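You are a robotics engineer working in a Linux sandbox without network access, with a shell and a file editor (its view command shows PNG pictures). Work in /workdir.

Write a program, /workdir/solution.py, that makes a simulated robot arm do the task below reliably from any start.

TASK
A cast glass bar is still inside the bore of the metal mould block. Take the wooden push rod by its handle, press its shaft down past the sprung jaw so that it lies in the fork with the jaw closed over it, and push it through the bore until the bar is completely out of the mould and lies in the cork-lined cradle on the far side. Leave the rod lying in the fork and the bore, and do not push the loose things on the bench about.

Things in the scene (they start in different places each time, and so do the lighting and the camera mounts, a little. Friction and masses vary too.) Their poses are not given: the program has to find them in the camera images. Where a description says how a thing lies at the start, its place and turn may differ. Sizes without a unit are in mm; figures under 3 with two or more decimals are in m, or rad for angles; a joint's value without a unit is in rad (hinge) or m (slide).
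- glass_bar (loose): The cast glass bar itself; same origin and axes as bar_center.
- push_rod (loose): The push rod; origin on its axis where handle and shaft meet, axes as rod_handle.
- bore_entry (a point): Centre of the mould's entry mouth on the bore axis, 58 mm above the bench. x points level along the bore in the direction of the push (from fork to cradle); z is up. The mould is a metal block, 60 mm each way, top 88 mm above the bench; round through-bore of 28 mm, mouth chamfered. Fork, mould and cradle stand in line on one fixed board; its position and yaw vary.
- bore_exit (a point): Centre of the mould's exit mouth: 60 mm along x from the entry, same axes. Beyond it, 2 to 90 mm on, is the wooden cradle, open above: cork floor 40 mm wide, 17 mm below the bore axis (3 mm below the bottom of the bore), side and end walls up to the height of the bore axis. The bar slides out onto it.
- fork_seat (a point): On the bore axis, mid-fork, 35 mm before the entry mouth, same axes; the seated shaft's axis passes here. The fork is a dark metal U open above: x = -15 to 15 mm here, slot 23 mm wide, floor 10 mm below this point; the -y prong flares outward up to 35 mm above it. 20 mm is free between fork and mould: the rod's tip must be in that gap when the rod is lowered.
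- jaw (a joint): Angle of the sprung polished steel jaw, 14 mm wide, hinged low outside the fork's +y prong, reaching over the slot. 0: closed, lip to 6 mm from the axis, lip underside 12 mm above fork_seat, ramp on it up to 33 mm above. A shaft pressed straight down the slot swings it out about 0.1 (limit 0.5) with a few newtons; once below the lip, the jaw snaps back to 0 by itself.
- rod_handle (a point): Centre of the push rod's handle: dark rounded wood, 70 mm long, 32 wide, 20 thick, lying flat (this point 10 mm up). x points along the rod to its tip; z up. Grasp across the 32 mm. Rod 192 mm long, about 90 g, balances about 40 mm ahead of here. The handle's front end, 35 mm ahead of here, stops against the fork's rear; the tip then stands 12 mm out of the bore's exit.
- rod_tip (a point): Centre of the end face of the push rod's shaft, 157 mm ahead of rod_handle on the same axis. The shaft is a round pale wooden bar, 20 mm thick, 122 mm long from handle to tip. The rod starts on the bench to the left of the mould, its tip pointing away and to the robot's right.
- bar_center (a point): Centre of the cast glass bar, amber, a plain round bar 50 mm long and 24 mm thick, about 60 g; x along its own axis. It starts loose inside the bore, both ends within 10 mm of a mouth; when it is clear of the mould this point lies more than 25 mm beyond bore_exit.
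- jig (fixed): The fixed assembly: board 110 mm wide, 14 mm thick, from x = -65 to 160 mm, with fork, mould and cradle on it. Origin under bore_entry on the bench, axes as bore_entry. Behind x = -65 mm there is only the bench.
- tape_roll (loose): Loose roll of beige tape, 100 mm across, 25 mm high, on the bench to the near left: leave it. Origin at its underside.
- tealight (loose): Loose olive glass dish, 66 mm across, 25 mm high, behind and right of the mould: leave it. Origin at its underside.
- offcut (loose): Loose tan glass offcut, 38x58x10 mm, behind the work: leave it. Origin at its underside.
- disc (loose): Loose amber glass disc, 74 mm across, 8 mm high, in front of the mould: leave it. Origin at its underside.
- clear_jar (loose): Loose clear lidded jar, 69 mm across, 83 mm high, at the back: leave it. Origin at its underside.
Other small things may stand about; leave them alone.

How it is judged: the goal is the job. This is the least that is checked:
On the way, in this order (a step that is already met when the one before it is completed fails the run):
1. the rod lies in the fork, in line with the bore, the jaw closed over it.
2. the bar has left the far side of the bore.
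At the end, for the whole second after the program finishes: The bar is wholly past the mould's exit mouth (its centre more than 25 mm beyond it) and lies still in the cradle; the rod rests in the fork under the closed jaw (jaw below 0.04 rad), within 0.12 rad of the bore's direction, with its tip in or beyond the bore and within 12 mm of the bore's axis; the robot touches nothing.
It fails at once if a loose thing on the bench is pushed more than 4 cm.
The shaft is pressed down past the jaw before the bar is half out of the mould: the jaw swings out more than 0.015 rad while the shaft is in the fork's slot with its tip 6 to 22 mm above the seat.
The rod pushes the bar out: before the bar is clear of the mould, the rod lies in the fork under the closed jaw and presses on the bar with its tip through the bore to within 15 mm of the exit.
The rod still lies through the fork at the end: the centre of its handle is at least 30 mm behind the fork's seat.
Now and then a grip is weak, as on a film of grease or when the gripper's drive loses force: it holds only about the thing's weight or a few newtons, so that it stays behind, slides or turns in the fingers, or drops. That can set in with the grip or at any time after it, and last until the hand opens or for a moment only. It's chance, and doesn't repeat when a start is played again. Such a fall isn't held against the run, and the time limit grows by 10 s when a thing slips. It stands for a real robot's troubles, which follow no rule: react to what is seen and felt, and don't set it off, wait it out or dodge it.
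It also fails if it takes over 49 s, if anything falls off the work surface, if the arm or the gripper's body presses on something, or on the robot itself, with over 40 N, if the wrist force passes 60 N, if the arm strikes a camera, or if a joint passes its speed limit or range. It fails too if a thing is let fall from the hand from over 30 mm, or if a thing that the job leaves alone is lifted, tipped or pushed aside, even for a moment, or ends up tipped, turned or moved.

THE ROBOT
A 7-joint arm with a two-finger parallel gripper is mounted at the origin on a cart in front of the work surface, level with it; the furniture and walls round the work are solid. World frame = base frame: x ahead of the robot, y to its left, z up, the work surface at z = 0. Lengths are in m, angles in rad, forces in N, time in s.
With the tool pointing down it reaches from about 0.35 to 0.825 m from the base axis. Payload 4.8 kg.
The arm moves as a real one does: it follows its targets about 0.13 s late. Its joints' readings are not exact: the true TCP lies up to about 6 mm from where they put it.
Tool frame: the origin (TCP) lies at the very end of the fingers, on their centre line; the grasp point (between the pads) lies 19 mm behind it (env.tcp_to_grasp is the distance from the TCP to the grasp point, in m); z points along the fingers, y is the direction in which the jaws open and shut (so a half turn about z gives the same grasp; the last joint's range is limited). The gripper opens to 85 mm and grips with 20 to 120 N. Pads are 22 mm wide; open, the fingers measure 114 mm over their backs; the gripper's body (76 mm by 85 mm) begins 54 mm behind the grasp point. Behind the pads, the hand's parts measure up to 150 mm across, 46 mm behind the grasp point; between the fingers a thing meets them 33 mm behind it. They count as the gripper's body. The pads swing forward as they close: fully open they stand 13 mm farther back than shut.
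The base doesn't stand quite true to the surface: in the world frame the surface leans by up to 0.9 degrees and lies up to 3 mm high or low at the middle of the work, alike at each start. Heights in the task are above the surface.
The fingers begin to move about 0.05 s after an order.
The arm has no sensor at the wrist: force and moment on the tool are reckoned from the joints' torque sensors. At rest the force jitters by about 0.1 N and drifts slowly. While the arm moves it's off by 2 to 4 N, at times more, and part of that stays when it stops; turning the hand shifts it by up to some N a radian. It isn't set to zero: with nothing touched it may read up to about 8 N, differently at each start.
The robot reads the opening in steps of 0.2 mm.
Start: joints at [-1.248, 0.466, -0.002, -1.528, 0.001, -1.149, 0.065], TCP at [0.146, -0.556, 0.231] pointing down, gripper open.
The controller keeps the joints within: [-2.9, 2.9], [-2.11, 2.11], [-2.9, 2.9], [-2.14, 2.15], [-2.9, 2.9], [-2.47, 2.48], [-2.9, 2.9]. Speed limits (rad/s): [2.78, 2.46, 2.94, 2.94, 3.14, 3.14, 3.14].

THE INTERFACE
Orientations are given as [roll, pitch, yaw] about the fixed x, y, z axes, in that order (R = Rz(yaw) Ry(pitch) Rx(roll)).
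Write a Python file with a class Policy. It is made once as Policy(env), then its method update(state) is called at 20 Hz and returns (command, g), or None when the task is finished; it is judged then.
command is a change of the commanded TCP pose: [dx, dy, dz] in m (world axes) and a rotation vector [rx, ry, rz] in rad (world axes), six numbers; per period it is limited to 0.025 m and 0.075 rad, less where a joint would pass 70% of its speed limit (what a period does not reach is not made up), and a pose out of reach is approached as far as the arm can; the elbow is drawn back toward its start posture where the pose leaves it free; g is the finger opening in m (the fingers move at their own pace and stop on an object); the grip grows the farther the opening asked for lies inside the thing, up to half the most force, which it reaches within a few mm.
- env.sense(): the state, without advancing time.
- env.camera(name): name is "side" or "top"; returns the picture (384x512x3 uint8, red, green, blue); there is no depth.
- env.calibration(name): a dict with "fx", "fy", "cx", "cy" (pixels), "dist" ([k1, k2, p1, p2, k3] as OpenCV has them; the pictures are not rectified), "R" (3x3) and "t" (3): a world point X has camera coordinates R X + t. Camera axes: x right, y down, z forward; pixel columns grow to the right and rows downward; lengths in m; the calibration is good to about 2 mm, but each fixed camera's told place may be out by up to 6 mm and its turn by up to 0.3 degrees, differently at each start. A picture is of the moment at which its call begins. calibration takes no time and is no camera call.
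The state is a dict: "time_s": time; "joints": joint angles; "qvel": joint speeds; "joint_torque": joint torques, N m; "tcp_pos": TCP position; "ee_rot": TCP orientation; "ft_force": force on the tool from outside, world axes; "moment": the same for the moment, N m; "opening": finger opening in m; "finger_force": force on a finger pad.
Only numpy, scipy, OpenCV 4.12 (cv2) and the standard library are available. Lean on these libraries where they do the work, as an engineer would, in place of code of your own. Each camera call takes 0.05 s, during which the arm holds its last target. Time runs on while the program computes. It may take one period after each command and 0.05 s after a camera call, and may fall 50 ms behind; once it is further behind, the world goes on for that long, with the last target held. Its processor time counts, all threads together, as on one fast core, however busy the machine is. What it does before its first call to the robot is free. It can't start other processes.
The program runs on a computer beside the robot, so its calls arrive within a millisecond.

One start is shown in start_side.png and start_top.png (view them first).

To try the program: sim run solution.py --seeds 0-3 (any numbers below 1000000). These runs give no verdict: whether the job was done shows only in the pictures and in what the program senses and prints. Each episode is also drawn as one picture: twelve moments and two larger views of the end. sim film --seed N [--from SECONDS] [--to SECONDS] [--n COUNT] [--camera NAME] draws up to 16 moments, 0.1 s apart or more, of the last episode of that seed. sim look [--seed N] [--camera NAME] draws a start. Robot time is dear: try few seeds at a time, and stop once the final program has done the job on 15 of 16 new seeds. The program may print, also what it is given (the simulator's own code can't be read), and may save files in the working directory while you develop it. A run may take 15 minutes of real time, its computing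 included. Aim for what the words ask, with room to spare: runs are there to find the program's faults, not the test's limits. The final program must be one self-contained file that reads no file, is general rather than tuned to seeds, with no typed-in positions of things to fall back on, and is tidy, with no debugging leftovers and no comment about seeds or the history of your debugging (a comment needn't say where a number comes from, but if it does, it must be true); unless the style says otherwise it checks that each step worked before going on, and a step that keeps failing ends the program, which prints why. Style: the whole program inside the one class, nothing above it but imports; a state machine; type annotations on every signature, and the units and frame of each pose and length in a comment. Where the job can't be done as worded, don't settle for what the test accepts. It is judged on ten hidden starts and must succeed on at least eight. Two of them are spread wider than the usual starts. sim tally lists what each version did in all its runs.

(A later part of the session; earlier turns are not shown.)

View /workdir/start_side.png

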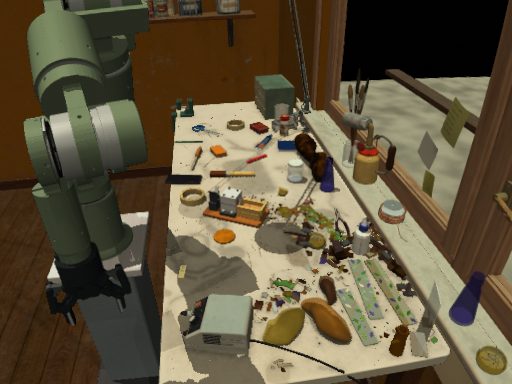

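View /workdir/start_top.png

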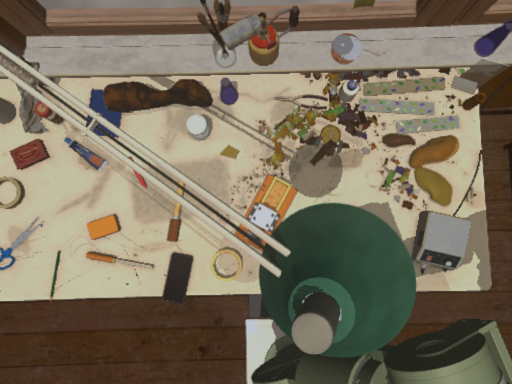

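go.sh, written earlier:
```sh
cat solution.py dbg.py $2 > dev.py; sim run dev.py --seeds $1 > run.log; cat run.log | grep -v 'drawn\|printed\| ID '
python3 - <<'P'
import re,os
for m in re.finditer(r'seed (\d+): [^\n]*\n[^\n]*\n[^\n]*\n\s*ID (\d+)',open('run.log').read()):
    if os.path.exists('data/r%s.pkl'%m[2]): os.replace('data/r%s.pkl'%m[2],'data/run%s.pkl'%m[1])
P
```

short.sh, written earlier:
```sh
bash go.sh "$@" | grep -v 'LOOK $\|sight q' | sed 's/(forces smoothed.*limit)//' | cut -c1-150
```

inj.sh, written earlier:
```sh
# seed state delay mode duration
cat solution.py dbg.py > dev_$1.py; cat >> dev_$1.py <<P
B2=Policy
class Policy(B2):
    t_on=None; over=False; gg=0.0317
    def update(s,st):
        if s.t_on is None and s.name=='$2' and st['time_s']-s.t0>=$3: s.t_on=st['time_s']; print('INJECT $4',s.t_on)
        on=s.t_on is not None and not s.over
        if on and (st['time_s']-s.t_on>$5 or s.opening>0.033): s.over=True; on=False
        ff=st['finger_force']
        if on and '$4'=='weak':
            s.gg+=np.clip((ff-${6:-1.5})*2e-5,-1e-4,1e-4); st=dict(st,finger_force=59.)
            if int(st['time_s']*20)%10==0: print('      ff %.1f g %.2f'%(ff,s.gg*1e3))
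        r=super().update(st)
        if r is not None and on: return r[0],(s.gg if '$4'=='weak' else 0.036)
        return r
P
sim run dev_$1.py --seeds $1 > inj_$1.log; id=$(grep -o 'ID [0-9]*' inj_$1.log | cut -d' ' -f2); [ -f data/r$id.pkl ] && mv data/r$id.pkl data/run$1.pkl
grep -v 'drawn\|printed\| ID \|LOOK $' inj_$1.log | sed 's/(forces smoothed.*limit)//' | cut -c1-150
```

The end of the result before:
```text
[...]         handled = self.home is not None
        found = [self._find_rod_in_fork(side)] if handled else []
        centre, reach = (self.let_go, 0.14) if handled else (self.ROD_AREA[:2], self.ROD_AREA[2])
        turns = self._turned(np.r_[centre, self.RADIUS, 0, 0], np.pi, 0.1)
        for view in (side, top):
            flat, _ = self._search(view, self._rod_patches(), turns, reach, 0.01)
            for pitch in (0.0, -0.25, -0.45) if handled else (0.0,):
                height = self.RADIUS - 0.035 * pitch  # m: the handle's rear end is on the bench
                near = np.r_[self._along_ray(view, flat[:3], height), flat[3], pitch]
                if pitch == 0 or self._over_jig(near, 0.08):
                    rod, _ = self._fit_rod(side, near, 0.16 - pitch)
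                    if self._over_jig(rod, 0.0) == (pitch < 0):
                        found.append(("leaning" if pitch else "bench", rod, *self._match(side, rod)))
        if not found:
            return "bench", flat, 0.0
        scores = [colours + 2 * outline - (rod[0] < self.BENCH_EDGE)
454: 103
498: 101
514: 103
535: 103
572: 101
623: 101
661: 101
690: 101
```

```bash
cd /workdir && cat -n solution.py | sed -n 1,430p
```

```bash
cd /workdir && cat -n solution.py | sed -n 430,830p
```

```bash
cd /workdir && sim tally; cat inj.sh go.sh short.sh; cat end.py
```

```text
     1	from typing import Any, Generator, Optional
     2	
     3	import cv2
     4	import numpy as np
     5	from scipy.spatial.transform import Rotation
     6	
     7	
     8	class Policy:
     9	    """Takes the push rod, presses it into the fork and pushes the glass bar out of the mould.
    10	
    11	    A state machine: each state is a generator that yields one hand target per period and returns
    12	    the name of the next state.
    13	
    14	    Units are m, rad, s, N and N m throughout. Hand targets are in the arm frame.
    15	    A pose is [x, y, z, yaw, pitch] (positive pitch lowers +x).
    16	    Frames:
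    17	      arm   the world as the joint readings give it;
    18	      seen  the world as the side camera gives it, bench at z = 0; arm = seen + self.shift;
    19	      jig   origin on the bench under the bore's entry, x along the push, z up;
    20	      rod   origin at the handle's centre, x toward the tip, z up;
    21	      hand  origin at the TCP, x along the held rod, z up the fingers.
    22	    """
    23	
    24	    State = Generator[np.ndarray, None, str]
    25	    Motion = Generator[np.ndarray, None, Any]
    26	    Patches = list[tuple[np.ndarray, int, float]]  # points (m, model frame), colour class, weight
    27	    # How a loose rod lies, its pose (seen frame), and how well its colours and its outline fit.
    28	    Candidate = tuple[str, np.ndarray, float, float]
    29	
    30	    DT = 0.05  # s, control period
    31	    MAX_FAILURES = 4  # of one step
    32	
    33	    # Jig parts as boxes (x0, x1, y0, y1, z0, z1); m, jig frame.
    34	    BOARD = (-0.065, 0.160, -0.055, 0.055, 0.0, 0.014)
    35	    MOULD = (0.0, 0.060, -0.030, 0.030, 0.014, 0.088)
    36	    CRADLE = (0.062, 0.157, -0.028, 0.028, 0.014, 0.058)
    37	    FORK = (-0.050, -0.020, -0.028, 0.022, 0.014, 0.048)
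    38	    PRONG = (-0.050, -0.020, -0.024, -0.012, 0.048, 0.092)
    39	    SOLIDS = np.array([BOARD, MOULD, CRADLE, FORK, PRONG])
    40	    BORE_Z = 0.058  # m, jig frame: the bore's axis
    41	    SEAT_X = -0.035  # m, jig frame: middle of the fork
    42	    TOUCH_X = 0.014  # m, jig frame: the rod's tip while it feels for the mould's top
    43	    GAP_X = -0.010  # m, jig frame: the rod's tip while it is lowered
    44	    STOP_X = 0.072  # m, jig frame: the rod's tip when the handle meets the fork
    45	    CARRY_Z = 0.118  # m above the bench: the rod's axis, clear of fork and mould
    46	
    47	    TIP_X = 0.157  # m, rod frame
    48	    RADIUS = 0.010  # m, of the shaft; also half the handle's thickness
    49	    # Where the TCP is put (m, rod frame), by how the loose rod lies. A leaning rod's height is
    50	    # uncertain, so it is taken deep; one in the bore is taken well behind the fork.
    51	    GRIPS = {"bench": (0.010, 0.0, -0.008), "bore": (0.0, 0.0, -0.008),
    52	             "fork": (0.016, 0.0, -0.012), "leaning": (0.016, 0.0, -0.012)}
    53	    OPEN = 0.068  # m, finger opening round the handle
    54	    SWING = 0.0075  # m, how far the fingertips stand behind the TCP at that opening
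    55	    WRIST_Z = 0.18  # m above the held rod: the point that the sensed moment is taken about
    56	    GIVE = 0.0005  # m/N, how far the held shaft gives when it is pressed on something
    57	    CREEP = 0.007  # m/s, speed at which the stiff arm may meet something
    58	    PARK = np.array([0.30, 0.47, 0.22, -0.6, 0.0])  # hand pose, arm frame: out of both views
    59	
    60	    # Squares (x, y, half side; m, world frame) that are searched at the start.
    61	    JIG_AREA = (0.55, 0.08, 0.27)
    62	    ROD_AREA = (0.54, 0.36, 0.25)
    63	    BENCH_EDGE = 0.27  # m, world x: anything brown that seems nearer than this is the floor
    64	    TILTED = 0.24  # rad, how much pitch a slip is looked for in the side view
    65	    ZOOM = 2  # magnification of the undistorted pictures
    66	    WOOD, PLAIN, DARK, BROWN, PALE, AMBER, WARM, COOL = range(8)  # colour classes
    67	
    68	    def __init__(self, env: Any) -> None:
    69	        cv2.setNumThreads(1)
    70	        self.env = env
    71	        self.cameras = {name: self._camera(name) for name in ("side", "top")}
    72	        self.sensed = env.sense()
    73	        self.target = self._hand()  # commanded hand pose, arm frame
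    74	        self.opening = self.OPEN  # m, commanded
    75	        self.jig: Optional[np.ndarray] = None  # pose, seen frame
    76	        self.rod = np.zeros(5)  # pose of the loose rod, arm frame
    77	        self.rest = "bench"  # how it lies: a key of GRIPS
    78	        self.home: Optional[np.ndarray] = None  # rod pose, arm frame, where it was first grasped
    79	        self.felt_at = np.zeros(2)  # m, arm frame: where the bench's height was last felt
    80	        self.let_go = np.zeros(2)  # m, arm frame: where the handle was when the hand last opened
    81	        self.shift = np.zeros(3)  # m, from the seen frame to the arm frame
    82	        self.bench_shift = np.zeros(3)  # m, the same for the rod on the bench
    83	        self.grip = np.array(self.GRIPS["bench"])  # m, rod frame: where the TCP is
    84	        self.droop = 0.0  # rad, pitch of the rod in the hand
    85	        self.holding = False
    86	        self.pushed_home = False  # whether the last push felt the handle meet the fork
    87	        self.empty_cradle = 0.0  # how amber the cradle looks without the bar
    88	        self.wrenches: list[np.ndarray] = []  # force and moment per period, world axes
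    89	        self.noise: Optional[np.ndarray] = None  # their covariance in free motion
    90	        self.tare = np.zeros(6)  # their value with nothing touched
    91	        self.failures: dict[str, int] = {}
    92	        self.states = {
    93	            "LOOK": self._look, "REACH": self._reach, "GRASP": self._grasp, "LIFT": self._lift,
    94	            "CARRY": self._carry, "TOUCH": self._touch, "PRESS": self._press, "PUSH": self._push,
    95	            "RELEASE": self._release, "VERIFY": self._verify,
    96	            "LEVEL": self._level, "PUT_DOWN": self._put_down, "PARK": self._park,
    97	        }
    98	        self._enter("LOOK")
    99	
   100	    def update(self, state: dict) -> Optional[tuple[np.ndarray, float]]:
   101	        self.sensed = state
   102	        self.wrenches.append(np.r_[state["ft_force"], state["moment"]])
   103	        if self.holding and state["opening"] < 0.012:
   104	            self._enter(self._retry("the rod left the hand", "PARK"))
   105	        while self.name in self.states:
   106	            try:
   107	                target = next(self.steps)
   108	            except StopIteration as end:
   109	                self._enter(end.value)
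   110	                continue
   111	            turn = Rotation.from_matrix(self._rot(target) @ self._rot(self.target).T)
   112	            command = np.r_[target[:3] - self.target[:3], turn.as_rotvec()]
   113	            self.target = target.copy()
   114	            return command, self.opening
   115	        return None
   116	
   117	    def _enter(self, name: str) -> None:
   118	        self.name = name
   119	        if name in self.states:
   120	            self.steps = self.states[name]()
   121	
   122	    def _retry(self, why: str, recovery: str) -> str:
   123	        """Counts a failure of the present step and names the state to go on with."""
   124	        count = self.failures[self.name] = self.failures.get(self.name, 0) + 1
   125	        if count >= self.MAX_FAILURES:
   126	            print(f"Giving up: {self.name} failed {count} times, last because {why}.")
   127	            return "FAILED"
   128	        print(f"{self.name}: {why}; going on with {recovery}.")
   129	        return recovery
   130	
   131	    # ------------------------------------------------------------------ states
   132	
   133	    def _look(self) -> State:
   134	        """Finds the jig (once) and the loose rod."""
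   135	        yield self.target
   136	        side, top = self._view("side"), self._view("top")
   137	        if self.jig is None:
   138	            jig, quality = self._find_jig(side)
   139	            if quality < 0.65:
   140	                return self._retry("the jig is not to be seen", "LOOK")
   141	            above, quality = self._find_jig(top, jig)
   142	            if quality > 0.75 and abs(above[3] - jig[3]) < 0.04:
   143	                jig[3] = (jig[3] + above[3]) / 2
   144	            self.jig = jig
   145	            self.empty_cradle = self._amber_in_cradle(side)
   146	        self.rest, rod, quality = self._find_loose_rod(side, top)
   147	        if quality < 0.55:
   148	            return self._retry("the rod is not to be seen", "LOOK")
   149	        if self.home is None:
   150	            above, quality = self._fit_rod(top, rod, 0.16)
   151	            if quality > 0.65 and abs(above[3] - rod[3]) < 0.1:
   152	                self.bench_shift[:2] = 0.65 * (above - rod)[:2]  # the top camera is trusted more
   153	                rod[3] = (rod[3] + above[3]) / 2
   154	        if self.rest == "bench":
   155	            self.shift = self.bench_shift.copy()
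   156	        self.rod = rod + np.r_[self.shift, 0, 0]
   157	        return "REACH"
   158	
   159	    def _reach(self) -> State:
   160	        """Brings the open fingers down round the handle; on the bench it feels for the surface."""
   161	        self.grip, self.droop = np.array(self.GRIPS[self.rest]), 0.0
   162	        self.opening = self.OPEN if self.rest == "bench" else 0.06
   163	        azimuth = np.arctan2(self.rod[1], self.rod[0])
   164	        self.rod[3] = azimuth + self._wrap(self.rod[3] - azimuth)
   165	        if abs(self.rod[3] - azimuth) > 2.75:
   166	            return self._retry("the wrist cannot turn to the rod", "LOOK")
   167	        goal = self._hand_for(self.rod)
   168	        yield from self._swing(np.r_[goal[:2], min(self.target[2], 0.17), goal[3:]])
   169	        felt_before = np.linalg.norm(self.rod[:2] - self.felt_at) < 0.04
   170	        if self.rest != "bench" or felt_before:
   171	            if (yield from self._lower(goal[2] + 0.006, goal[2] + 0.001)):
   172	                yield np.r_[goal[:2], self._hand()[2] + 0.004, goal[3:]]
   173	            yield from self._settle()
   174	            return "GRASP"
   175	        expected = self.shift[2] - self.SWING  # m, arm frame: TCP height when the fingers touch
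   176	        doubt = 0.011 if self.home is None else 0.007  # m
   177	        touched = yield from self._lower(expected + doubt, expected - 0.016)
   178	        height = self._hand()[2]
   179	        if self.noise is None:
   180	            self.noise = np.cov(np.transpose(self.wrenches[:-3]))
   181	        yield np.r_[goal[:2], height + 0.001, goal[3:]]
   182	        if not touched or height > expected + 0.014:
   183	            return self._retry("the fingers did not reach the bench", "PARK")
   184	        self.shift[2] = self.bench_shift[2] = height + self.SWING
   185	        self.felt_at, self.rod[2] = self.rod[:2].copy(), self.shift[2] + self.RADIUS
   186	        yield from self._move(self._hand_for(self.rod), 0.05, 0.4)
   187	        for _ in range(20):  # the fingertips swing down as they close: they need the room first
   188	            if self._hand()[2] > self.target[2] - 0.001:
   189	                break
   190	            yield self.target
   191	        return "GRASP"
   192	
   193	    def _grasp(self) -> State:
   194	        """Closes the fingers on the handle; on a rod in the fork the hand yields sideways."""
   195	        across, guided = self._rot(self.target)[:, 1], self.rest in ("fork", "bore")
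   196	        self.tare = self.wrenches[-1]
   197	        self.opening, clamped = 0.064, 0  # m; periods with the full grip asked for
   198	        while clamped < 4:
   199	            step = 0.006 if self.opening > 0.041 else 0.001 if guided else 0.002  # m per period
   200	            self.opening -= step
   201	            if self.opening < 0.012 or self.opening < min(self.sensed["opening"], 0.036) - 0.006:
   202	                self.opening, clamped = 0.0, clamped + 1
   203	            push = (self.wrenches[-1] - self.tare)[:3] @ across if guided else 0.0
   204	            slide = np.clip(0.002 * self._beyond(push, 4.0), -0.015, 0.015)
   205	            target = self.target + self.DT * np.r_[slide * across, 0, 0]
   206	            if self.sensed["finger_force"] > 2.0:  # the held rod must not be pressed down
   207	                target[2] = max(target[2], self._hand()[2] - 0.0005)
   208	            yield target
   209	        if self.sensed["opening"] < 0.016:
   210	            return self._retry("the fingers missed the handle", "PARK")
   211	        if not self._gripping():
   212	            return self._retry("the grip is not firm", "GRASP")
   213	        if self.rest == "bench" and self.sensed["opening"] < 0.024:
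   214	            self.rod[2] += 0.006  # it fell on its narrow side, which puts its axis higher
   215	        self.grip[2] = self._local(self.rod, self._hand()[:3])[2]
   216	        if self.home is None:
   217	            self.home = self._held(self._hand())
   218	        self.holding = True
   219	        return "LEVEL" if guided else "LIFT"
   220	
   221	    def _lift(self) -> State:
   222	        """Raises the rod and checks that it came along."""
   223	        rod = self._held(self.target)
   224	        rod[2], rod[4] = self.shift[2] + self.CARRY_Z, 0.0
   225	        yield from self._move(self._hand_for(rod), 0.25)
   226	        yield from self._settle()
   227	        if not self._track_held_rod(self.TILTED, known_height=self.rest == "bench"):
   228	            return self._retry("the rod slipped as it was lifted", "PUT_DOWN")
   229	        return "CARRY"
   230	
   231	    def _carry(self) -> State:
   232	        """Carries the rod over the fork, with its tip above the mould."""
   233	        for target in self._move(self._hand_at(self.TOUCH_X, self.CARRY_Z), 0.25):
   234	            if not self._gripping():
   235	                return self._retry("the grip went weak", "PUT_DOWN")
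   236	            yield target
   237	        yield from self._settle()
   238	        if not self._track_held_rod(self.TILTED):
   239	            return self._retry("the rod slipped on the way to the fork", "PUT_DOWN")
   240	        yield from self._move(self._hand_at(self.TOUCH_X, self.CARRY_Z), 0.05, 0.3)
   241	        return "TOUCH"
   242	
   243	    def _touch(self) -> State:
   244	        """Feels the tip's height on the mould, which lets one camera place the tip over the gap."""
   245	        on_mould = self.MOULD[5] + self.RADIUS  # m, jig frame: the tip's height when it touches
   246	        self.tare = np.mean(self.wrenches[-8:], axis=0)
   247	        lifts, squeeze = [], self.sensed["finger_force"]
   248	        while True:
   249	            lifts.append(self._shaft_force(self.TOUCH_X)[1])
   250	            lift = lifts[-1] - np.median(lifts)
   251	            error = self._tip_in_jig()[2] + self.GIVE * lift - on_mould
   252	            pads_agree = abs(self.sensed["finger_force"] - squeeze) > 0.1
   253	            if lift > (2.0 if pads_agree else 4.0):
   254	                break
   255	            if error < -0.014:
   256	                return self._retry("the mould's top was not felt", "PUT_DOWN")
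   257	            yield self.target - [0, 0, 0.015 * self.DT, 0, 0]
   258	        yield np.r_[self.target[:2], self._hand()[2] + 0.001, self.target[3:]]
   259	        self.shift[2] += np.clip(error, -0.003, 0.003)  # the bench's lean explains no more
   260	        self.droop += self._beyond(error, 0.003) / (self.TIP_X - self.grip[0])
   261	        yield from self._move(self.target + [0, 0, 0.008, 0, 0], 0.05, 0.3)
   262	        yield from self._move(self._hand_at(self.GAP_X, on_mould + 0.006), 0.08, 0.4)
   263	        yield from self._settle()
   264	        if not self._track_held_rod(0.0):
   265	            return self._retry("the rod slipped above the fork", "PUT_DOWN")
   266	        yield from self._move(self._hand_at(self.GAP_X, on_mould + 0.004), 0.05, 0.3)
   267	        self.tare = np.mean(self.wrenches[-12:], axis=0)
   268	        return "PRESS"
   269	
   270	    def _press(self) -> State:
   271	        """Lowers the shaft past the jaw to the fork's floor, yielding sideways to the prongs."""
   272	        across, speed = self._rot(self.jig)[:, 1], 0.0
   273	        sagged = False  # whether the shaft met the floor early, having turned down in the fingers
   274	        for _ in range(round(7.0 / self.DT)):
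   275	            above = self._tip_in_jig()[2] - self.BORE_Z  # m
   276	            side, lift = self._shaft_force(self.SEAT_X)
   277	            sagged |= 0.003 < above < 0.008 and lift > 4.0
   278	            felt = above < 0.002 and lift > 3.0 and not sagged
   279	            if felt or above < (-0.003 if sagged else -0.005):
   280	                break
   281	            speed = min(speed + 0.005, np.interp(above, [0.006, 0.025], [0.009, 0.025]))  # m/s
   282	            if lift > 4.5 or abs(side) > 6.0:
   283	                speed = 0.003 if abs(side) > 6.0 else 0.009
   284	            slide = np.clip(0.003 * self._beyond(side, 2.0), -0.012, 0.012)
   285	            yield self.target + self.DT * np.r_[slide * across - [0, 0, speed], 0, 0]
   286	        else:
   287	            return self._retry("the shaft did not go down into the fork", "PUT_DOWN")
   288	        if felt:
   289	            self.shift[2] += above + self.GIVE * lift
   290	        height = self._hand_at(self.GAP_X, self.BORE_Z)[2]
   291	        yield from self._move(np.r_[self.target[:2], height, self.target[3:]], 0.05, 0.1)
   292	        yield from self._settle()
   293	        sighting = self._sight_held_rod(0.0)
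   294	        if sighting is None or abs(sighting[0][1]) > 0.012:
   295	            return self._retry("the shaft does not lie in the fork", "PUT_DOWN")
   296	        if sighting[0][0] > 0.006:  # the rod slid forward, so the handle will meet the fork early
   297	            self.grip[0] -= sighting[0][0]
   298	        self.shift += self._tip_in_jig()[1] * across
   299	        return "PUSH"
   300	
   301	    def _push(self) -> State:
   302	        """Pushes along the bore until the handle meets the fork, yielding across the bore."""
   303	        axes, speed, against, seated = self._rot(self.jig), 0.0, [], self.target[2]
   304	        for _ in range(round(8.0 / self.DT)):
   305	            tip = self._tip_in_jig()[0]
   306	            against.append(-self.sensed["ft_force"] @ axes[:, 0])
   307	            near_stop = tip > self.STOP_X - 0.012
   308	            blocked = against[-1] - np.median(against) > (9.0 if near_stop else 15.0)
   309	            self.pushed_home = blocked and near_stop
   310	            if blocked or tip > self.STOP_X + 0.007:
   311	                break
   312	            excess = self._beyond(self._shaft_force(self.SEAT_X), 2.5)  # N, sideways and upward
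   313	            give = np.clip(0.001 * excess, -0.005, 0.005)  # m/s
   314	            if excess[1] <= 0:
   315	                give[1] -= 1.5 * (self.target[2] - seated)  # back down to the fork's floor
   316	            braking = self.CREEP + 3.0 * max(self.STOP_X - 0.008 - tip - 0.15 * speed, 0.0)
   317	            binding = np.interp(np.linalg.norm(excess), [2.0, 7.0], [0.032, self.CREEP])
   318	            speed = min(speed + 0.005, 0.015 if tip < 0.003 else binding, braking)
   319	            yield self.target + self.DT * np.r_[axes @ np.r_[speed, give], 0, 0]
   320	        yield np.r_[self._hand()[:3] - 0.001 * axes[:, 0], self.target[3:]]
   321	        yield from self._settle()
   322	        if tip < 0.015:
   323	            return self._retry("the tip did not enter the bore", "PUT_DOWN")
   324	        return "RELEASE"
   325	
   326	    def _release(self) -> State:
   327	        """Lets go of the handle and rises clear of it."""
   328	        self.holding = False
   329	        for self.opening in np.linspace(self.sensed["opening"] - 0.001, 0.056, 8):
   330	            yield self.target
   331	        yield from self._move(self.target + [0, 0, 0.1, 0, 0], 0.2)
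   332	        yield from self._settle()
   333	        return "VERIFY"
   334	
   335	    def _verify(self) -> State:
   336	        """Checks by sight that the rod is home and that the bar lies in the cradle."""
   337	        yield self.target
   338	        side = self._view("side")
   339	        rest, rod, quality, _ = self._find_rod_in_fork(side)
   340	        tip = self._local(self.jig, self._tip(rod))[0]
   341	        if quality < 0.55:
   342	            return self._retry("the rod is not in the fork", "PARK")
   343	        through = tip > self.STOP_X - (0.014 if self.pushed_home else 0.002)
   344	        if through and self._amber_in_cradle(side) > self.empty_cradle + 0.15:
   345	            print("Done: the bar lies in the cradle and the rod in the fork.")
   346	            return "DONE"
   347	        self.rest, self.rod = rest, rod + np.r_[self.shift, 0, 0]
   348	        return self._retry("the bar is not clear of the mould", "REACH")
   349	
   350	    def _level(self) -> State:
   351	        """Levels a rod grasped again in the fork; one not yet in the bore is taken out anew."""
   352	        tip = self._tip_in_jig()
   353	        if self.rest == "bore":
   354	            self.shift += tip[1] * self._rot(self.jig)[:, 1]
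   355	            yield from self._move(self._hand_at(tip[0], self.BORE_Z), 0.03, 0.3)
   356	            return "PUSH"
   357	        height = tip[2] + (tip[0] - self.FORK[0]) * np.tan(self.rod[4])  # m, at the fork's rear
   358	        yield from self._move(self._hand_at(tip[0] - 0.008, height + 0.003), 0.08, 0.4)
   359	        yield from self._back_out()
   360	        return "LIFT"
   361	
   362	    def _put_down(self) -> State:
   363	        """Lays a slipped rod back where it first lay, so that it can be grasped afresh."""
   364	        yield from self._back_out()
   365	        self.grip, self.droop = np.array(self.GRIPS["bench"]), 0.0
   366	        goal = self._hand_for(self.home)
   367	        # The hand comes down on an arc round the tip's place, a little more backward than that,
   368	        # so that a hanging tip is drawn level and is not driven into the bench.
   369	        length, ahead = self.TIP_X - self.grip[0], self._rot(goal)[:, 0]
   370	        first, last = np.arcsin(np.array([self.CARRY_Z, 0.006]) / length)
   371	        arc = [goal + length * np.r_[1.3 * (1 - np.cos(a)) * ahead + [0, 0, np.sin(a)], 0, 0]
   372	               for a in first + (last - first) * self._profile(1.2, 0.6)]
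   373	        yield from self._move(np.r_[self.target[:2], arc[0][2], self.target[3:]], 0.2, 0.3)
   374	        yield from self._move(arc[0], 0.25)
   375	        free = self.sensed["ft_force"][2]
   376	        for pose in arc:
   377	            if self.sensed["ft_force"][2] - free > 20.0:
   378	                yield np.r_[self._hand()[:3], self.target[3:]]
   379	                break
   380	            yield pose
   381	        yield from self._settle()
   382	        return "PARK"
   383	
   384	    def _park(self) -> State:
   385	        """Opens the hand and rises; away from the last grasp it also clears the top view."""
   386	        self.holding, self.opening = False, 0.06
   387	        self.let_go = self._held(self._hand())[:2]
   388	        for _ in range(5):
   389	            yield self.target
   390	        yield from self._move(np.r_[self.target[:2], 0.15, self.target[3:]], 0.3, 0.4)
   391	        if np.linalg.norm(self.let_go - self.rod[:2]) > 0.04 or self.rest != "bench":
   392	            yield from self._swing(self.PARK)
   393	        yield from self._settle()
   394	        return "LOOK"
   395	
   396	    # ------------------------------------------------------------------ motion and touch
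   397	
   398	    def _settle(self) -> Motion:
   399	        """Lets the arm catch up; if the target was out of its reach, takes over where it is."""
   400	        for _ in range(4):
   401	            yield self.target
   402	        if np.linalg.norm((self._hand() - self.target)[:3]) > 0.007:
   403	            self.target[:3] = self._hand()[:3]
   404	
   405	    def _profile(self, seconds: float, ramp: float) -> np.ndarray:
   406	        """Progress from 0 to 1 per period: steady for `seconds`, smoothed over `ramp` s."""
   407	        window = np.hanning(round(ramp / self.DT) + 2)[1:-1]
   408	        progress = np.convolve(np.ones(int(seconds / self.DT) + 1), window).cumsum()
   409	        return progress / progress[-1]
   410	
   411	    def _move(self, goal: np.ndarray, speed: float, ramp: float = 0.6) -> Motion:
   412	        """Straight move to a hand pose (arm frame) at up to `speed` m/s and 1 rad/s."""
   413	        start = self.target.copy()
   414	        way = goal - start
   415	        seconds = max(np.linalg.norm(way[:3]) / speed, np.linalg.norm(way[3:]))
   416	        for share in self._profile(seconds, ramp):
   417	            yield start + share * way
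   418	
   419	    def _swing(self, goal: np.ndarray) -> Motion:
   420	        """Fast move round the base to a hand pose (arm frame)."""
   421	        start, end = (np.r_[np.hypot(*p[:2]), np.arctan2(p[1], p[0]), p[2:]]
   422	                      for p in (self.target, goal))
   423	        way = end - start
   424	        length = np.linalg.norm(way[:3] * [1, max(start[0], end[0]), 1])
   425	        for share in self._profile(max(length / 0.45, np.linalg.norm(way[3:])), 0.7):
   426	            radius, azimuth, *rest = start + share * way
   427	            yield np.r_[radius * np.cos(azimuth), radius * np.sin(azimuth), rest]
   428	
   429	    def _back_out(self) -> Motion:
   430	        """Draws the held rod back until its tip is behind the fork, if it is in or over it."""
```

```text
   430	        """Draws the held rod back until its tip is behind the fork, if it is in or over it."""
   431	        tip = self._tip_in_jig()
   432	        if abs(tip[1]) < 0.03 and tip[0] > self.FORK[0]:
   433	            back = (self.FORK[0] - 0.003 - tip[0]) * self._rot(self.jig)[:, 0]
   434	            yield from self._move(self.target + np.r_[back, 0, 0], 0.1, 0.4)
   435	
   436	    def _lower(self, slow: float, lowest: float) -> Motion:
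   437	        """Descends, creeping from TCP height `slow` to `lowest` (m, arm frame); True on contact."""
   438	        speed, free = 0.0, []
   439	        while self.target[2] > lowest:
   440	            free.append(self.sensed["ft_force"][2])
   441	            if self.sensed["finger_force"] > 2.0 or free[-1] - np.median(free[-12:]) > 9.0:
   442	                return True
   443	            speed = min(speed + 0.035, 0.25, self.CREEP + 3.5 * max(self.target[2] - slow, 0.0))
   444	            yield self.target - [0, 0, speed * self.DT, 0, 0]
   445	        return False
   446	
   447	    def _shaft_force(self, x: float) -> np.ndarray:
   448	        """Sideways and upward force (N) on the held shaft, if it is touched at x (m, jig frame).
   449	
   450	        The errors of the sensed force and moment go together, so a least-squares estimate that
   451	        is weighted with their covariance is much quieter than either reading.
   452	        """
   453	        axes = self._rot(self.jig)
   454	        lever = (x - self._local(self._jig(), self._hand()[:3])[0]) * axes[:, 0] - [0, 0, self.WRIST_Z]
   455	        rub, *across = np.c_[axes.T, np.cross(lever, axes.T)]  # readings per N along each axis
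   456	        model = np.transpose(across)
   457	        noise = self.noise + np.diag([0.3] * 3 + [0.02] * 3) ** 2 + 0.25 * np.outer(rub, rub)
   458	        weighted = np.linalg.solve(noise, model).T
   459	        return np.linalg.solve(weighted @ model, weighted @ (self.wrenches[-1] - self.tare))
   460	
   461	    def _gripping(self) -> bool:
   462	        return 0.016 < self.sensed["opening"] < 0.036 and self.sensed["finger_force"] > 45.0
   463	
   464	    @staticmethod
   465	    def _beyond(value: Any, band: float) -> Any:
   466	        """The part of a value that lies outside +-band."""
   467	        return value - np.clip(value, -band, band)
   468	
   469	    # ------------------------------------------------------------------ frames
   470	
   471	    @staticmethod
   472	    def _wrap(angle: float) -> float:
   473	        return (angle + np.pi) % (2 * np.pi) - np.pi
   474	
   475	    @staticmethod
   476	    def _rot(pose: np.ndarray) -> np.ndarray:
   477	        return Rotation.from_euler("ZY", pose[3:]).as_matrix()
   478	
   479	    def _place(self, pose: np.ndarray, points: Any) -> np.ndarray:
   480	        """Points (m) from the frame of a pose into the frame that the pose is given in."""
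   481	        return np.asarray(points) @ self._rot(pose).T + pose[:3]
   482	
   483	    def _local(self, pose: np.ndarray, points: np.ndarray) -> np.ndarray:
   484	        """The inverse of _place."""
   485	        return (points - pose[:3]) @ self._rot(pose)
   486	
   487	    def _on_axis(self, rod: np.ndarray, x: float) -> np.ndarray:
   488	        """The point x m ahead of the handle's centre, in the frame that the pose is given in."""
   489	        return self._place(rod, [x, 0, 0])
   490	
   491	    def _tip(self, rod: np.ndarray) -> np.ndarray:
   492	        """The rod's tip (m), in the frame that the pose is given in."""
   493	        return self._on_axis(rod, self.TIP_X)
   494	
   495	    def _hand(self) -> np.ndarray:
   496	        """Measured hand pose, arm frame."""
   497	        x_axis = Rotation.from_euler("xyz", self.sensed["ee_rot"]).as_matrix()[:, 0]
   498	        return np.r_[self.sensed["tcp_pos"], np.arctan2(x_axis[1], x_axis[0]), -np.arcsin(x_axis[2])]
   499	
   500	    def _jig(self) -> np.ndarray:
   501	        """Jig pose, arm frame."""
   502	        return self.jig + np.r_[self.shift, 0, 0]
   503	
   504	    def _held(self, hand: np.ndarray) -> np.ndarray:
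   505	        """Pose of the held rod for a hand pose, both in the arm frame."""
   506	        turned = hand + [0, 0, 0, 0, self.droop]
   507	        return np.r_[self._place(turned, -self.grip), turned[3:]]
   508	
   509	    def _hand_for(self, rod: np.ndarray) -> np.ndarray:
   510	        """The inverse of _held."""
   511	        return np.r_[self._place(rod, self.grip), rod[3], rod[4] - self.droop]
   512	
   513	    def _hand_at(self, tip_x: float, height: float) -> np.ndarray:
   514	        """Hand pose (arm frame) that puts the rod along the jig, tip at (tip_x, 0, height) m in it."""
   515	        centre = self._place(self._jig(), [tip_x - self.TIP_X, 0, height])
   516	        return self._hand_for(np.r_[centre, self.jig[3], 0])
   517	
   518	    def _tip_in_jig(self) -> np.ndarray:
   519	        """Where the held rod's tip is now; m, jig frame."""
   520	        return self._local(self._jig(), self._tip(self._held(self._hand())))
   521	
   522	    # ------------------------------------------------------------------ finding things
   523	
   524	    def _find_jig(self, view: dict, near: Optional[np.ndarray] = None) -> tuple[np.ndarray, float]:
   525	        """Jig pose in a view's own world frame, and how well its colours match (0 to 1)."""
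   526	        patches = self._jig_patches()
   527	        if near is None:
   528	            turns = self._turned(np.r_[self.JIG_AREA[:2], 0, 0, 0], np.pi, 0.15)
   529	            near, _ = self._search(view, patches, turns, self.JIG_AREA[2], 0.012)
   530	        patches = self._visible(view, patches, near, near)
   531	        pose, quality = self._search(view, patches, self._turned(near, 0.2, 0.025), 0.024, 0.002)
   532	        return self._fit_edges(view, pose), quality
   533	
   534	    def _fit_rod(self, view: dict, near: np.ndarray, turn: float) -> tuple[np.ndarray, float]:
   535	        """Rod pose within `turn` rad of a guess, in a view's own world frame, and its colour match."""
   536	        patches = self._visible(view, self._rod_patches(), near, self.jig)
   537	        pose, quality = self._search(view, patches, self._turned(near, turn, 0.03), 0.03, 0.002)
   538	        return self._fit_outline(view, pose, 0.12, held=False), quality
   539	
   540	    def _find_rod_in_fork(self, view: dict) -> Candidate:
   541	        """The best of the poses that a loose rod can have in the fork."""
   542	        rests = []  # tip x (m, jig frame), height above the seat at the fork's rear (m), pitch
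   543	        for tip in np.arange(self.STOP_X, 0.002, -0.004):
   544	            rests += [(tip, 0.0, 0.0), (tip, 0.0, -0.004 / (tip - self.FORK[0]))]
   545	        for tip in np.arange(-0.002, -0.036, -0.005):
   546	            for height in (0.0, 0.007, 0.014, 0.022):
   547	                steepest = -(0.048 + height) / (0.142 - tip)  # with the handle's end on the bench
   548	                shares = (1.0, 0.8, 0.55, 0.3) if height == 0 else (1.0, 0.8)
   549	                rests += [(tip, height, share * steepest) for share in shares]
   550	        found = []
   551	        for tip, height, pitch in rests:
   552	            edge = self._place(self.jig, [self.FORK[0], 0, self.BORE_Z + height])
   553	            pose = np.r_[edge, self.jig[3], pitch]
   554	            pose[:3] = self._on_axis(pose, tip - self.FORK[0] - self.TIP_X)
   555	            found.append(("bore" if tip > 0 else "fork", pose, *self._match(view, pose)))
   556	        return max(found, key=lambda candidate: candidate[2] + 2 * candidate[3])
   557	
   558	    def _find_loose_rod(self, side: dict, top: dict) -> tuple[str, np.ndarray, float]:
   559	        """How the rod lies, its pose (seen frame) and its colour match."""
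   560	        handled = self.home is not None
   561	        found = [self._find_rod_in_fork(side)] if handled else []
   562	        centre, reach = (self.let_go, 0.14) if handled else (self.ROD_AREA[:2], self.ROD_AREA[2])
   563	        turns = self._turned(np.r_[centre, self.RADIUS, 0, 0], np.pi, 0.1)
   564	        for view in (side, top):
   565	            flat, _ = self._search(view, self._rod_patches(), turns, reach, 0.01)
   566	            for pitch in (0.0, -0.25, -0.45) if handled else (0.0,):
   567	                height = self.RADIUS - 0.035 * pitch  # m: the handle's rear end is on the bench
   568	                near = np.r_[self._along_ray(view, flat[:3], height), flat[3], pitch]
   569	                if pitch == 0 or self._over_jig(near, 0.08):
   570	                    rod, _ = self._fit_rod(side, near, 0.16 - pitch)
   571	                    if self._over_jig(rod, 0.0) == (pitch < 0):
   572	                        found.append(("leaning" if pitch else "bench", rod, *self._match(side, rod)))
   573	        if not found:
   574	            return "bench", flat, 0.0
   575	        scores = [colours + 2 * outline - (rod[0] < self.BENCH_EDGE)
   576	                  + 0.5 * self._search(top, self._rod_patches(), [rod], 0.02, 0.002)[1]
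   577	                  for _, rod, colours, outline in found]
   578	        return found[int(np.argmax(scores))][:3]
   579	
   580	    def _over_jig(self, rod: np.ndarray, margin: float) -> bool:
   581	        """Whether a rod's shaft (seen frame) comes within `margin` m of fork, mould or cradle."""
   582	        x, y, _ = self._local(self.jig, self._place(rod, self._grid((0.04, 0.15), 0, 0, 0.01))).T
   583	        return bool(np.any((abs(y) < self.MOULD[3] + margin)
   584	                           & (x > self.FORK[0] - margin) & (x < self.CRADLE[1] + margin)))
   585	
   586	    def _match(self, view: dict, rod: np.ndarray) -> tuple[float, float]:
   587	        """How well the rod's colours and its outline (0 to 1 each) fit at a pose, seen frame."""
   588	        models = [self._visible(view, patches, rod, self.jig)
   589	                  for patches in (self._rod_patches(), self._rod_outline(view, rod, held=False))]
   590	        colours, outline = (self._search(view, model, [rod], 0.002, 0.002)[1] for model in models)
   591	        return colours, outline
   592	
   593	    def _amber_in_cradle(self, view: dict) -> float:
   594	        """The most amber (0 to 1) that the top of a bar lying in the cradle would cover."""
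   595	        bar = self._grid((0.08, 0.124), 0.0, 0.06, 0.004)  # m, jig frame
   596	        return self._search(view, [(bar, self.AMBER, 1.0)], [self.jig], 0.008, 0.002)[1]
   597	
   598	    def _sight_held_rod(self, tilts: float,
   599	                        known_height: bool = True) -> Optional[tuple[np.ndarray, float]]:
   600	        """How the held rod differs in the side view from where it should be; None if it is gone.
   601	
   602	        Returns its offset (m, rod axes) and its extra pitch (rad), sought within +-`tilts`; the
   603	        pads fix its yaw. One view cannot tell height from distance, so either the rod's height or
   604	        else its sideways place is taken as known.
   605	        """
   606	        self.sensed = self.env.sense()
   607	        expected = self._held(self._hand()) - np.r_[self.shift, 0, 0]
   608	        view = self._view("side")
   609	        rod = self._fit_outline(view, expected, tilts, held=True)
   610	        shaft = self._visible(view, self._rod_patches()[1:2], rod, self.jig)
   611	        if self._search(view, shaft, [rod], 0.0, 1.0)[1] < 0.6:
   612	            return None
   613	        tilt = rod[4] - expected[4]
   614	        if abs(tilt) < 0.07:  # no more than the fit's own error
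   615	            tilt = 0.0
   616	        expected[4] += tilt
   617	        eye, middle = self._local(expected, np.array([view["eye"], self._on_axis(rod, 0.1)]))
   618	        known = 2 if known_height else 1
   619	        middle -= (middle - eye) * middle[known] / (middle - eye)[known]
   620	        return middle - [0.1, 0, 0], tilt
   621	
   622	    def _track_held_rod(self, tilts: float, known_height: bool = True) -> bool:
   623	        """Corrects the grip and the camera's shift by sight; False if the grip is no longer good."""
   624	        sighting = self._sight_held_rod(tilts, known_height)
   625	        if sighting is None or not self._gripping():
   626	            return False
   627	        offset, tilt = sighting
   628	        grip = self.grip - offset * [1, 0, 1]
   629	        if abs(self.droop + tilt) > 0.18 or abs(grip[0]) > 0.025:
   630	            return False
   631	        self.grip, self.droop = grip, self.droop + tilt
   632	        self.shift -= offset[1] * self._rot(self._hand() * [0, 0, 0, 1, 0])[:, 1]
   633	        return True
   634	
   635	    def _fit_outline(self, view: dict, rod: np.ndarray, turn: float, held: bool) -> np.ndarray:
   636	        """Sharpens a rod pose (the view's world frame) in x, y, and pitch (if held) or yaw."""
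   637	        angle = np.eye(5)[4 if held else 3]
   638	        for scale, extra in ((1.0, self._rod_patches()[1:2]), (0.15, [])):
   639	            outline = self._visible(view, self._rod_outline(view, rod, held) + extra, rod, self.jig)
   640	            middle = self._on_axis(rod, 0.1)
   641	            changes = np.unique(np.linspace(-1, 1, 13) * turn * scale)  # rad
   642	            poses = [rod + change * angle for change in changes]
   643	            for pose in poses:  # each turns about the pixel of the shaft's middle
   644	                moved = self._on_axis(pose, 0.1)
   645	                pose[:3] += self._along_ray(view, middle, moved[2]) - moved
   646	            reach = scale * (0.028 if held else 0.016)  # m
   647	            rod, _ = self._search(view, outline, poses, reach, reach / 14)
   648	        return rod
   649	
   650	    @staticmethod
   651	    def _along_ray(view: dict, point: np.ndarray, height: float) -> np.ndarray:
   652	        """The point at a height (m) that has the same pixel as the given one."""
   653	        ray = point - view["eye"]
   654	        return point + ray * (height - point[2]) / ray[2]
   655	
   656	    # ------------------------------------------------------------------ models
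   657	
   658	    @staticmethod
   659	    def _grid(xs: Any, ys: Any, zs: Any, step: float) -> np.ndarray:
   660	        """Points about `step` m apart; each coordinate is a value or a (from, to) range in m."""
   661	        axes = [np.linspace(np.min(a), np.max(a), round(np.ptp(a) / step) + 1) for a in (xs, ys, zs)]
   662	        return np.stack(np.meshgrid(*axes, indexing="ij"), -1).reshape(-1, 3)
   663	
   664	    def _jig_patches(self) -> Patches:
   665	        """The colours to be seen on and round the jig; m, jig frame."""
   666	        grid = self._grid
   667	        board = np.vstack([grid((-0.058, 0.153), y, 0.014, 0.015) for y in (-0.049, 0.049)]
   668	                          + [grid(-0.058, (-0.035, 0.035), 0.014, 0.015)])
   669	        bench = np.vstack([grid((-0.065, 0.16), -0.065, 0.0, 0.025),
   670	                           grid((-0.065, 0.16), 0.07, 0.014, 0.025),
   671	                           grid(-0.078, (-0.05, 0.05), 0.01, 0.025),
   672	                           grid(0.172, (-0.05, 0.05), 0.0, 0.025)])
   673	        mould = np.vstack([grid((0.006, 0.054), (-0.024, 0.024), 0.088, 0.024),
   674	                           grid((0.006, 0.054), -0.03, (0.03, 0.07), 0.024)])
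   675	        cradle = grid((0.07, 0.15), (-0.022, 0.022), 0.058, 0.022)
   676	        fork = grid((-0.043, -0.027), -0.028, (0.022, 0.07), 0.016)
   677	        return [(board, self.WOOD, 1.0), (cradle, self.PALE, 1.0), (mould, self.PLAIN, 1.0),
   678	                (fork, self.DARK, 0.5), (bench, self.PLAIN, 1.0)]
   679	
   680	    def _rod_patches(self) -> Patches:
   681	        """The colours to be seen on the handle, on the shaft and round the rod; m, rod frame."""
   682	        grid = self._grid
   683	        handle = grid((-0.026, 0.026), (-0.007, 0.007), 0.005, 0.013)
   684	        shaft = grid((0.055, 0.151), 0.0, 0.0, 0.008)
   685	        ends = [[-0.05, 0, 0], [0.041, 0, 0], [0.172, 0, 0]]  # the middle one is the metal ferrule
   686	        around = np.vstack([grid((-0.03, 0.15), y, 0.0, 0.03) for y in (-0.033, 0.033)] + [ends])
   687	        return [(handle, self.BROWN, 1.0), (shaft, self.PALE, 1.0), (around, self.PLAIN, 1.0)]
   688	
   689	    def _jig_edges(self) -> tuple[np.ndarray, np.ndarray]:
   690	        """Points (m, jig frame) about 4 mm apart on the jig's plainest edges, and their tangents."""
   691	        x0, x1, y0, _, _, top = self.MOULD
   692	        lines = [((x, y0, 0.025), (x, y0, top)) for x in (x0, x1)]
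   693	        for x0, x1, y0, y1, _, top in (self.BOARD, self.MOULD, self.CRADLE):
   694	            corners = [(x0, y0, top), (x1, y0, top), (x1, y1, top), (x0, y1, top)]
   695	            lines += zip(corners, corners[1:] + corners[:1])
   696	        rows = [self._grid(*zip(a, b), 0.004)[1:-1] for a, b in lines]
   697	        tangents = [np.tile(np.sign(row[1] - row[0]), (len(row), 1)) for row in rows]
   698	        return np.vstack(rows), np.vstack(tangents)
   699	
   700	    def _rod_outline(self, view: dict, rod: np.ndarray, held: bool) -> Patches:
   701	        """Points (m, rod frame) just inside and just outside the wood's outline in a view."""
   702	        eye, x = self._local(rod, view["eye"]), np.array([1.0, 0, 0])
   703	        left = np.cross(eye, x) / np.linalg.norm(eye[1:])
   704	        front = np.cross(x, left)
   705	        corner = np.sign(left) * [0, 0.009, 0.003] + 0.007 * left  # of the rounded handle
   706	        ahead = x * np.linalg.norm(eye) / np.linalg.norm(eye[1:])  # looks as long as `left`
   707	        sides, ends = [], []  # (point on the outline, outward direction)
   708	        for sign in (-1, 1):
   709	            sides += [(at * x + sign * self.RADIUS * left, sign * left)
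   710	                      for at in np.linspace(0.052, 0.15, 24)]
   711	            sides += [(at * x + sign * corner, sign * left)
   712	                      for at in np.linspace(-0.03, 0.03, 0 if held else 14)]
   713	        far = np.sign(self.TIP_X - eye[0])  # which half of the tip's rim is the outline
   714	        for a in np.linspace(-0.7, 0.7, 5):
   715	            for at, sign, half in ((0.035, 1, 1), (0.047, -1, 1), (self.TIP_X, 1, far)):
   716	                rim = self.RADIUS * (np.sin(a) * left + half * np.cos(a) * front)
   717	                ends.append((at * x + rim, sign * ahead))
   718	            ends += [] if held else [(np.array([-0.035, 0.015 * a, 0.007]), -ahead)]
   719	        return [(np.array([point + side * 0.0025 * out for point, out in part]), colour, weight)
   720	                for part, weight in ((sides, 1.0), (ends, 0.6))
   721	                for side, colour in ((-1, self.WARM), (1, self.COOL))]
   722	
   723	    # ------------------------------------------------------------------ pictures
   724	
   725	    def _camera(self, name: str) -> dict:
   726	        """Pinhole model and resampling maps for an enlarged, undistorted crop of the work area."""
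   727	        told = self.env.calibration(name)
   728	        matrix = np.array([[told["fx"], 0, told["cx"]], [0, told["fy"], told["cy"]], [0, 0, 1]])
   729	        placing = np.c_[told["R"], told["t"]]
   730	        zoomed = np.diag([self.ZOOM, self.ZOOM, 1.0]) @ matrix
   731	        area = self._grid((0.2, 0.85), (-0.25, 0.65), (0.0, 0.15), 0.15)  # m, world frame
   732	        pixels = self._project({"P": zoomed @ placing}, area)
   733	        zoomed[:2, 2] -= pixels.min(0)
   734	        size = tuple(int(n) for n in np.ptp(pixels, axis=0))
   735	        maps = cv2.initUndistortRectifyMap(matrix, np.asarray(told["dist"]), None, zoomed, size,
   736	                                           cv2.CV_32FC1)
   737	        return {"P": zoomed @ placing, "eye": -placing[:, :3].T @ placing[:, 3], "maps": maps}
   738	
   739	    def _view(self, name: str) -> dict:
   740	        """A new picture, scaled so that the bench is white, with a map of each colour class."""
   741	        camera = self.cameras[name]
   742	        rgb = cv2.remap(self.env.camera(name), *camera["maps"], cv2.INTER_CUBIC).astype(np.float32)
   743	        if "white" not in camera:
   744	            area = self._grid((0.35, 0.75), (-0.1, 0.45), 0.0, 0.01)  # m, world frame
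   745	            bench = self._sample(rgb, self._project(camera, area)[None])[0]
   746	            camera["white"] = np.median(bench[bench.sum(1) > np.median(bench.sum(1))], axis=0)
   747	            camera["black"] = np.percentile(rgb[::3, ::3].min(2), 0.5)
   748	        rgb = np.maximum(rgb - camera["black"], 0) / (camera["white"] - camera["black"])
   749	        red, green, blue = cv2.split(cv2.log(rgb + 0.05))
   750	        wood = self._ramp(red - blue, 0.2, 0.5) * self._ramp(red - green, -0.05, 0.08)
   751	        dark = self._ramp(green, -0.7, -1.1)
   752	        brown = dark * self._ramp(red - blue, 0.1, 0.35) * self._ramp(red - green, 0.05, 0.25)
   753	        pale = wood * self._ramp(red - green, 0.55, 0.4)
   754	        amber = self._ramp(red - blue, 0.6, 1.8)
   755	        classes = [cv2.GaussianBlur(c, (0, 0), self.ZOOM)
   756	                   for c in (wood, 1 - wood, dark * (1 - wood), brown, pale, amber)]
   757	        warm = (self._ramp(red - blue, 0.0, 0.8) + self._ramp(rgb[..., 2], 1.0, 0.2)) / 2
   758	        return {**camera, "rgb": rgb, "classes": classes + [warm, 1 - warm]}
   759	
   760	    @staticmethod
   761	    def _ramp(values: np.ndarray, zero: float, one: float) -> np.ndarray:
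   762	        return np.clip((values - zero) / (one - zero), 0, 1)
   763	
   764	    @staticmethod
   765	    def _project(view: dict, points: np.ndarray) -> np.ndarray:
   766	        """Pixels of points (m, the view's own world frame)."""
   767	        scaled = points @ view["P"][:, :3].T + view["P"][:, 3]
   768	        return scaled[..., :2] / scaled[..., 2:]
   769	
   770	    @staticmethod
   771	    def _sample(image: np.ndarray, pixels: np.ndarray) -> np.ndarray:
   772	        return cv2.remap(image, pixels.astype(np.float32), None, cv2.INTER_LINEAR)
   773	
   774	    def _unhidden(self, view: dict, jig: np.ndarray, points: np.ndarray) -> np.ndarray:
   775	        """Which points (m, in the frame that the jig's pose is given in) the jig does not hide."""
   776	        start = self._local(jig, points)[:, None]
   777	        ray = self._local(jig, view["eye"]) - start
   778	        ray /= np.linalg.norm(ray, axis=-1, keepdims=True)
   779	        low, high = (self.SOLIDS[:, 0::2] - start) / ray, (self.SOLIDS[:, 1::2] - start) / ray
   780	        inside = np.maximum(low, high).min(-1) - np.maximum(np.minimum(low, high).max(-1), 0)
   781	        return (inside < 0.002).all(1)
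   782	
   783	    def _visible(self, view: dict, patches: Patches, pose: np.ndarray, jig: np.ndarray) -> Patches:
   784	        """The patches without the points that the jig hides; both poses in the view's frame."""
   785	        kept = [(points[self._unhidden(view, jig, self._place(pose, points))], colour, weight)
   786	                for points, colour, weight in patches]
   787	        return [patch for patch in kept if len(patch[0])]
   788	
   789	    @staticmethod
   790	    def _turned(pose: np.ndarray, reach: float, step: float) -> list[np.ndarray]:
   791	        """Copies of a pose, yawed by up to +-`reach` rad."""
   792	        return [pose + [0, 0, 0, turn, 0] for turn in np.arange(-reach, reach + step / 2, step)]
   793	
   794	    def _search(self, view: dict, patches: Patches, poses: list[np.ndarray], reach: float,
   795	                step: float) -> tuple[np.ndarray, float]:
   796	        """The best colour match (pose, 0 to 1) among poses, each moved level by up to `reach` m."""
   797	        moves = self._grid((-reach, reach), (-reach, reach), 0.0, step)
   798	        lens, offset = view["P"][:, :3], view["P"][:, 3:]
   799	        moved = (lens @ moves.T).astype(np.float32)[:, None]
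   800	        scores = np.zeros((len(poses), len(moves)))
   801	        for row, pose in zip(scores, poses):
   802	            for points, colour, weight in patches:
   803	                placed = lens @ self._place(pose, points).T + offset
   804	                u, v, w = placed.astype(np.float32)[..., None] + moved
   805	                matches = cv2.remap(view["classes"][colour], u / w, v / w, cv2.INTER_LINEAR)
   806	                row += weight * matches.mean(0)
   807	        i, j = np.unravel_index(scores.argmax(), scores.shape)
   808	        total = sum(weight for _, _, weight in patches)
   809	        return poses[i] + np.r_[moves[j], 0, 0], scores[i, j] / max(total, 1.0)
   810	
   811	    def _fit_edges(self, view: dict, jig: np.ndarray) -> np.ndarray:
   812	        """The nearby jig pose (the view's world frame) whose edges lie on the most contrast."""
   813	        points, tangents = self._jig_edges()
   814	        shown = self._unhidden(view, jig, self._place(jig, points))
   815	        points, tangents = points[shown], tangents[shown]
   816	        free = np.diag([0.012, 0.014, 0, 0.14, 0])[[0, 1, 3]]  # m, rad: how far the pose may change
   817	        trials = self._grid((-1, 1), (-1, 1), (-1, 1), 0.1).astype(np.float32)
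   818	        rows = np.tile(np.arange(len(points), dtype=np.float32), (len(trials), 1))
   819	        across = np.linspace(-16, 16, 129)[:, None]  # pixels along an edge's normal, 4 samples each
   820	        for span in (free, 0.2 * free):
   821	            pixels = self._project(view, self._place(jig, points))
   822	            along = self._project(view, self._place(jig, points + 0.001 * tangents)) - pixels
   823	            normals = along[:, ::-1] * [1, -1] / np.linalg.norm(along, axis=1, keepdims=True)
   824	            strips = self._sample(view["rgb"], pixels[:, None] + across * normals[:, None])
   825	            contrast = np.linalg.norm(strips[:, 10:] - strips[:, :-10], axis=2)
   826	            contrast /= contrast + 0.4
   827	            slides = [((self._project(view, self._place(jig + change, points)) - pixels)
   828	                       * normals).sum(1) for change in span]
   829	            columns = 4 * trials @ np.float32(slides) + (contrast.shape[1] - 1) / 2
   830	            scores = cv2.remap(contrast, columns, rows, cv2.INTER_LINEAR).mean(1)
```

```text
versions 1-7: 31 runs
version 8, dev.py: 3 runs, on seeds 0-2; peak wrist force 24 N, highest fall 1 mm, largest shift of a thing to be left alone 0 mm
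version 9, dev.py: 6 runs, on seeds 6-11; peak wrist force 24 N, highest fall 0 mm, largest shift of a thing to be left alone 0 mm
version 10, dev_12.py: 1 runs, on seeds 12; peak wrist force 26 N, highest fall 15 mm, largest shift of a thing to be left alone 1 mm
version 11, dev_13.py: 1 runs, on seeds 13; peak wrist force 25 N, highest fall 25 mm, largest shift of a thing to be left alone 0 mm
version 12, dev_14.py: 1 runs, on seeds 14; peak wrist force 34 N, highest fall 0 mm, largest shift of a thing to be left alone 0 mm
version 13, dev_12.py: 1 runs, on seeds 12; peak wrist force 27 N, highest fall 20 mm, largest shift of a thing to be left alone 2 mm
version 14, dev_5.py: 1 runs, on seeds 5; peak wrist force 24 N, highest fall 1 mm, largest shift of a thing to be left alone 0 mm
version 15, dev_4.py: 1 runs, on seeds 4; peak wrist force 36 N, highest fall 52 mm, largest shift of a thing to be left alone 0 mm
version 16, dev_15.py: 1 runs, on seeds 15; peak wrist force 25 N, highest fall 2 mm, largest shift of a thing to be left alone 0 mm
version 17, dev_16.py: 1 runs, on seeds 16; peak wrist force 30 N, highest fall 36 mm, largest shift of a thing to be left alone 0 mm
version 18, dev_15.py: 1 runs, on seeds 15; peak wrist force 24 N, highest fall 1 mm, largest shift of a thing to be left alone 0 mm
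version 19, dev_4.py: 1 runs, on seeds 4; peak wrist force 35 N, highest fall 72 mm, largest shift of a thing to be left alone 0 mm
The program as it stands hasn't run.
# seed state delay mode duration
cat solution.py dbg.py > dev_$1.py; cat >> dev_$1.py <<P
B2=Policy
class Policy(B2):
    t_on=None; over=False; gg=0.0317
    def update(s,st):
        if s.t_on is None and s.name=='$2' and st['time_s']-s.t0>=$3: s.t_on=st['time_s']; print('INJECT $4',s.t_on)
        on=s.t_on is not None and not s.over
        if on and (st['time_s']-s.t_on>$5 or s.opening>0.033): s.over=True; on=False
        ff=st['finger_force']
        if on and '$4'=='weak':
            s.gg=min(0.032,s.gg+np.clip((ff-${6:-1.5})*1e-5,-1e-4,1e-4)-(0.004 if ff==0 and s.gg<0.0313 else 0)); st=dict(st,finger_force=59.)
            if int(st['time_s']*20)%10==0: print('      ff %.1f g %.2f'%(ff,s.gg*1e3))
        r=super().update(st)
        if r is not None and on: return r[0],(s.gg if '$4'=='weak' else 0.036)
        return r
P
sim run dev_$1.py --seeds $1 > inj_$1.log; id=$(grep -o 'ID [0-9]*' inj_$1.log | cut -d' ' -f2); [ -f data/r$id.pkl ] && mv data/r$id.pkl data/run$1.pkl
grep -v "sight q\|offset" inj_$1.log | grep -v 'drawn\|printed\| ID \|LOOK $' | sed 's/(forces smoothed.*limit)//' | cut -c1-150
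cat solution.py dbg.py $2 > dev.py; sim run dev.py --seeds $1 > run.log; cat run.log | grep -v 'drawn\|printed\| ID '
python3 - <<'P'
import re,os
for m in re.finditer(r'seed (\d+): [^\n]*\n[^\n]*\n[^\n]*\n\s*ID (\d+)',open('run.log').read()):
    if os.path.exists('data/r%s.pkl'%m[2]): os.replace('data/r%s.pkl'%m[2],'data/run%s.pkl'%m[1])
P
bash go.sh "$@" | grep -v 'LOOK $\|sight q' | sed 's/(forces smoothed.*limit)//' | cut -c1-150
from rp import *
ims=[]
for k in sys.argv[1:]:
    e=Env(k);p=Policy(e)
    for n in('side','top'):
        L=[x for x in e.d['pics'] if x[0]==n]
        e.cur=L[0];p._view(n);e.cur=L[-1];ims.append(draw(p,p._view(n),[],p._place(e.d['jig'],[.02,0,.05]),k=3,r=80));cv2.putText(ims[-1],k,(5,20),0,.7,(0,0,255),2)
tile(ims,4)
```

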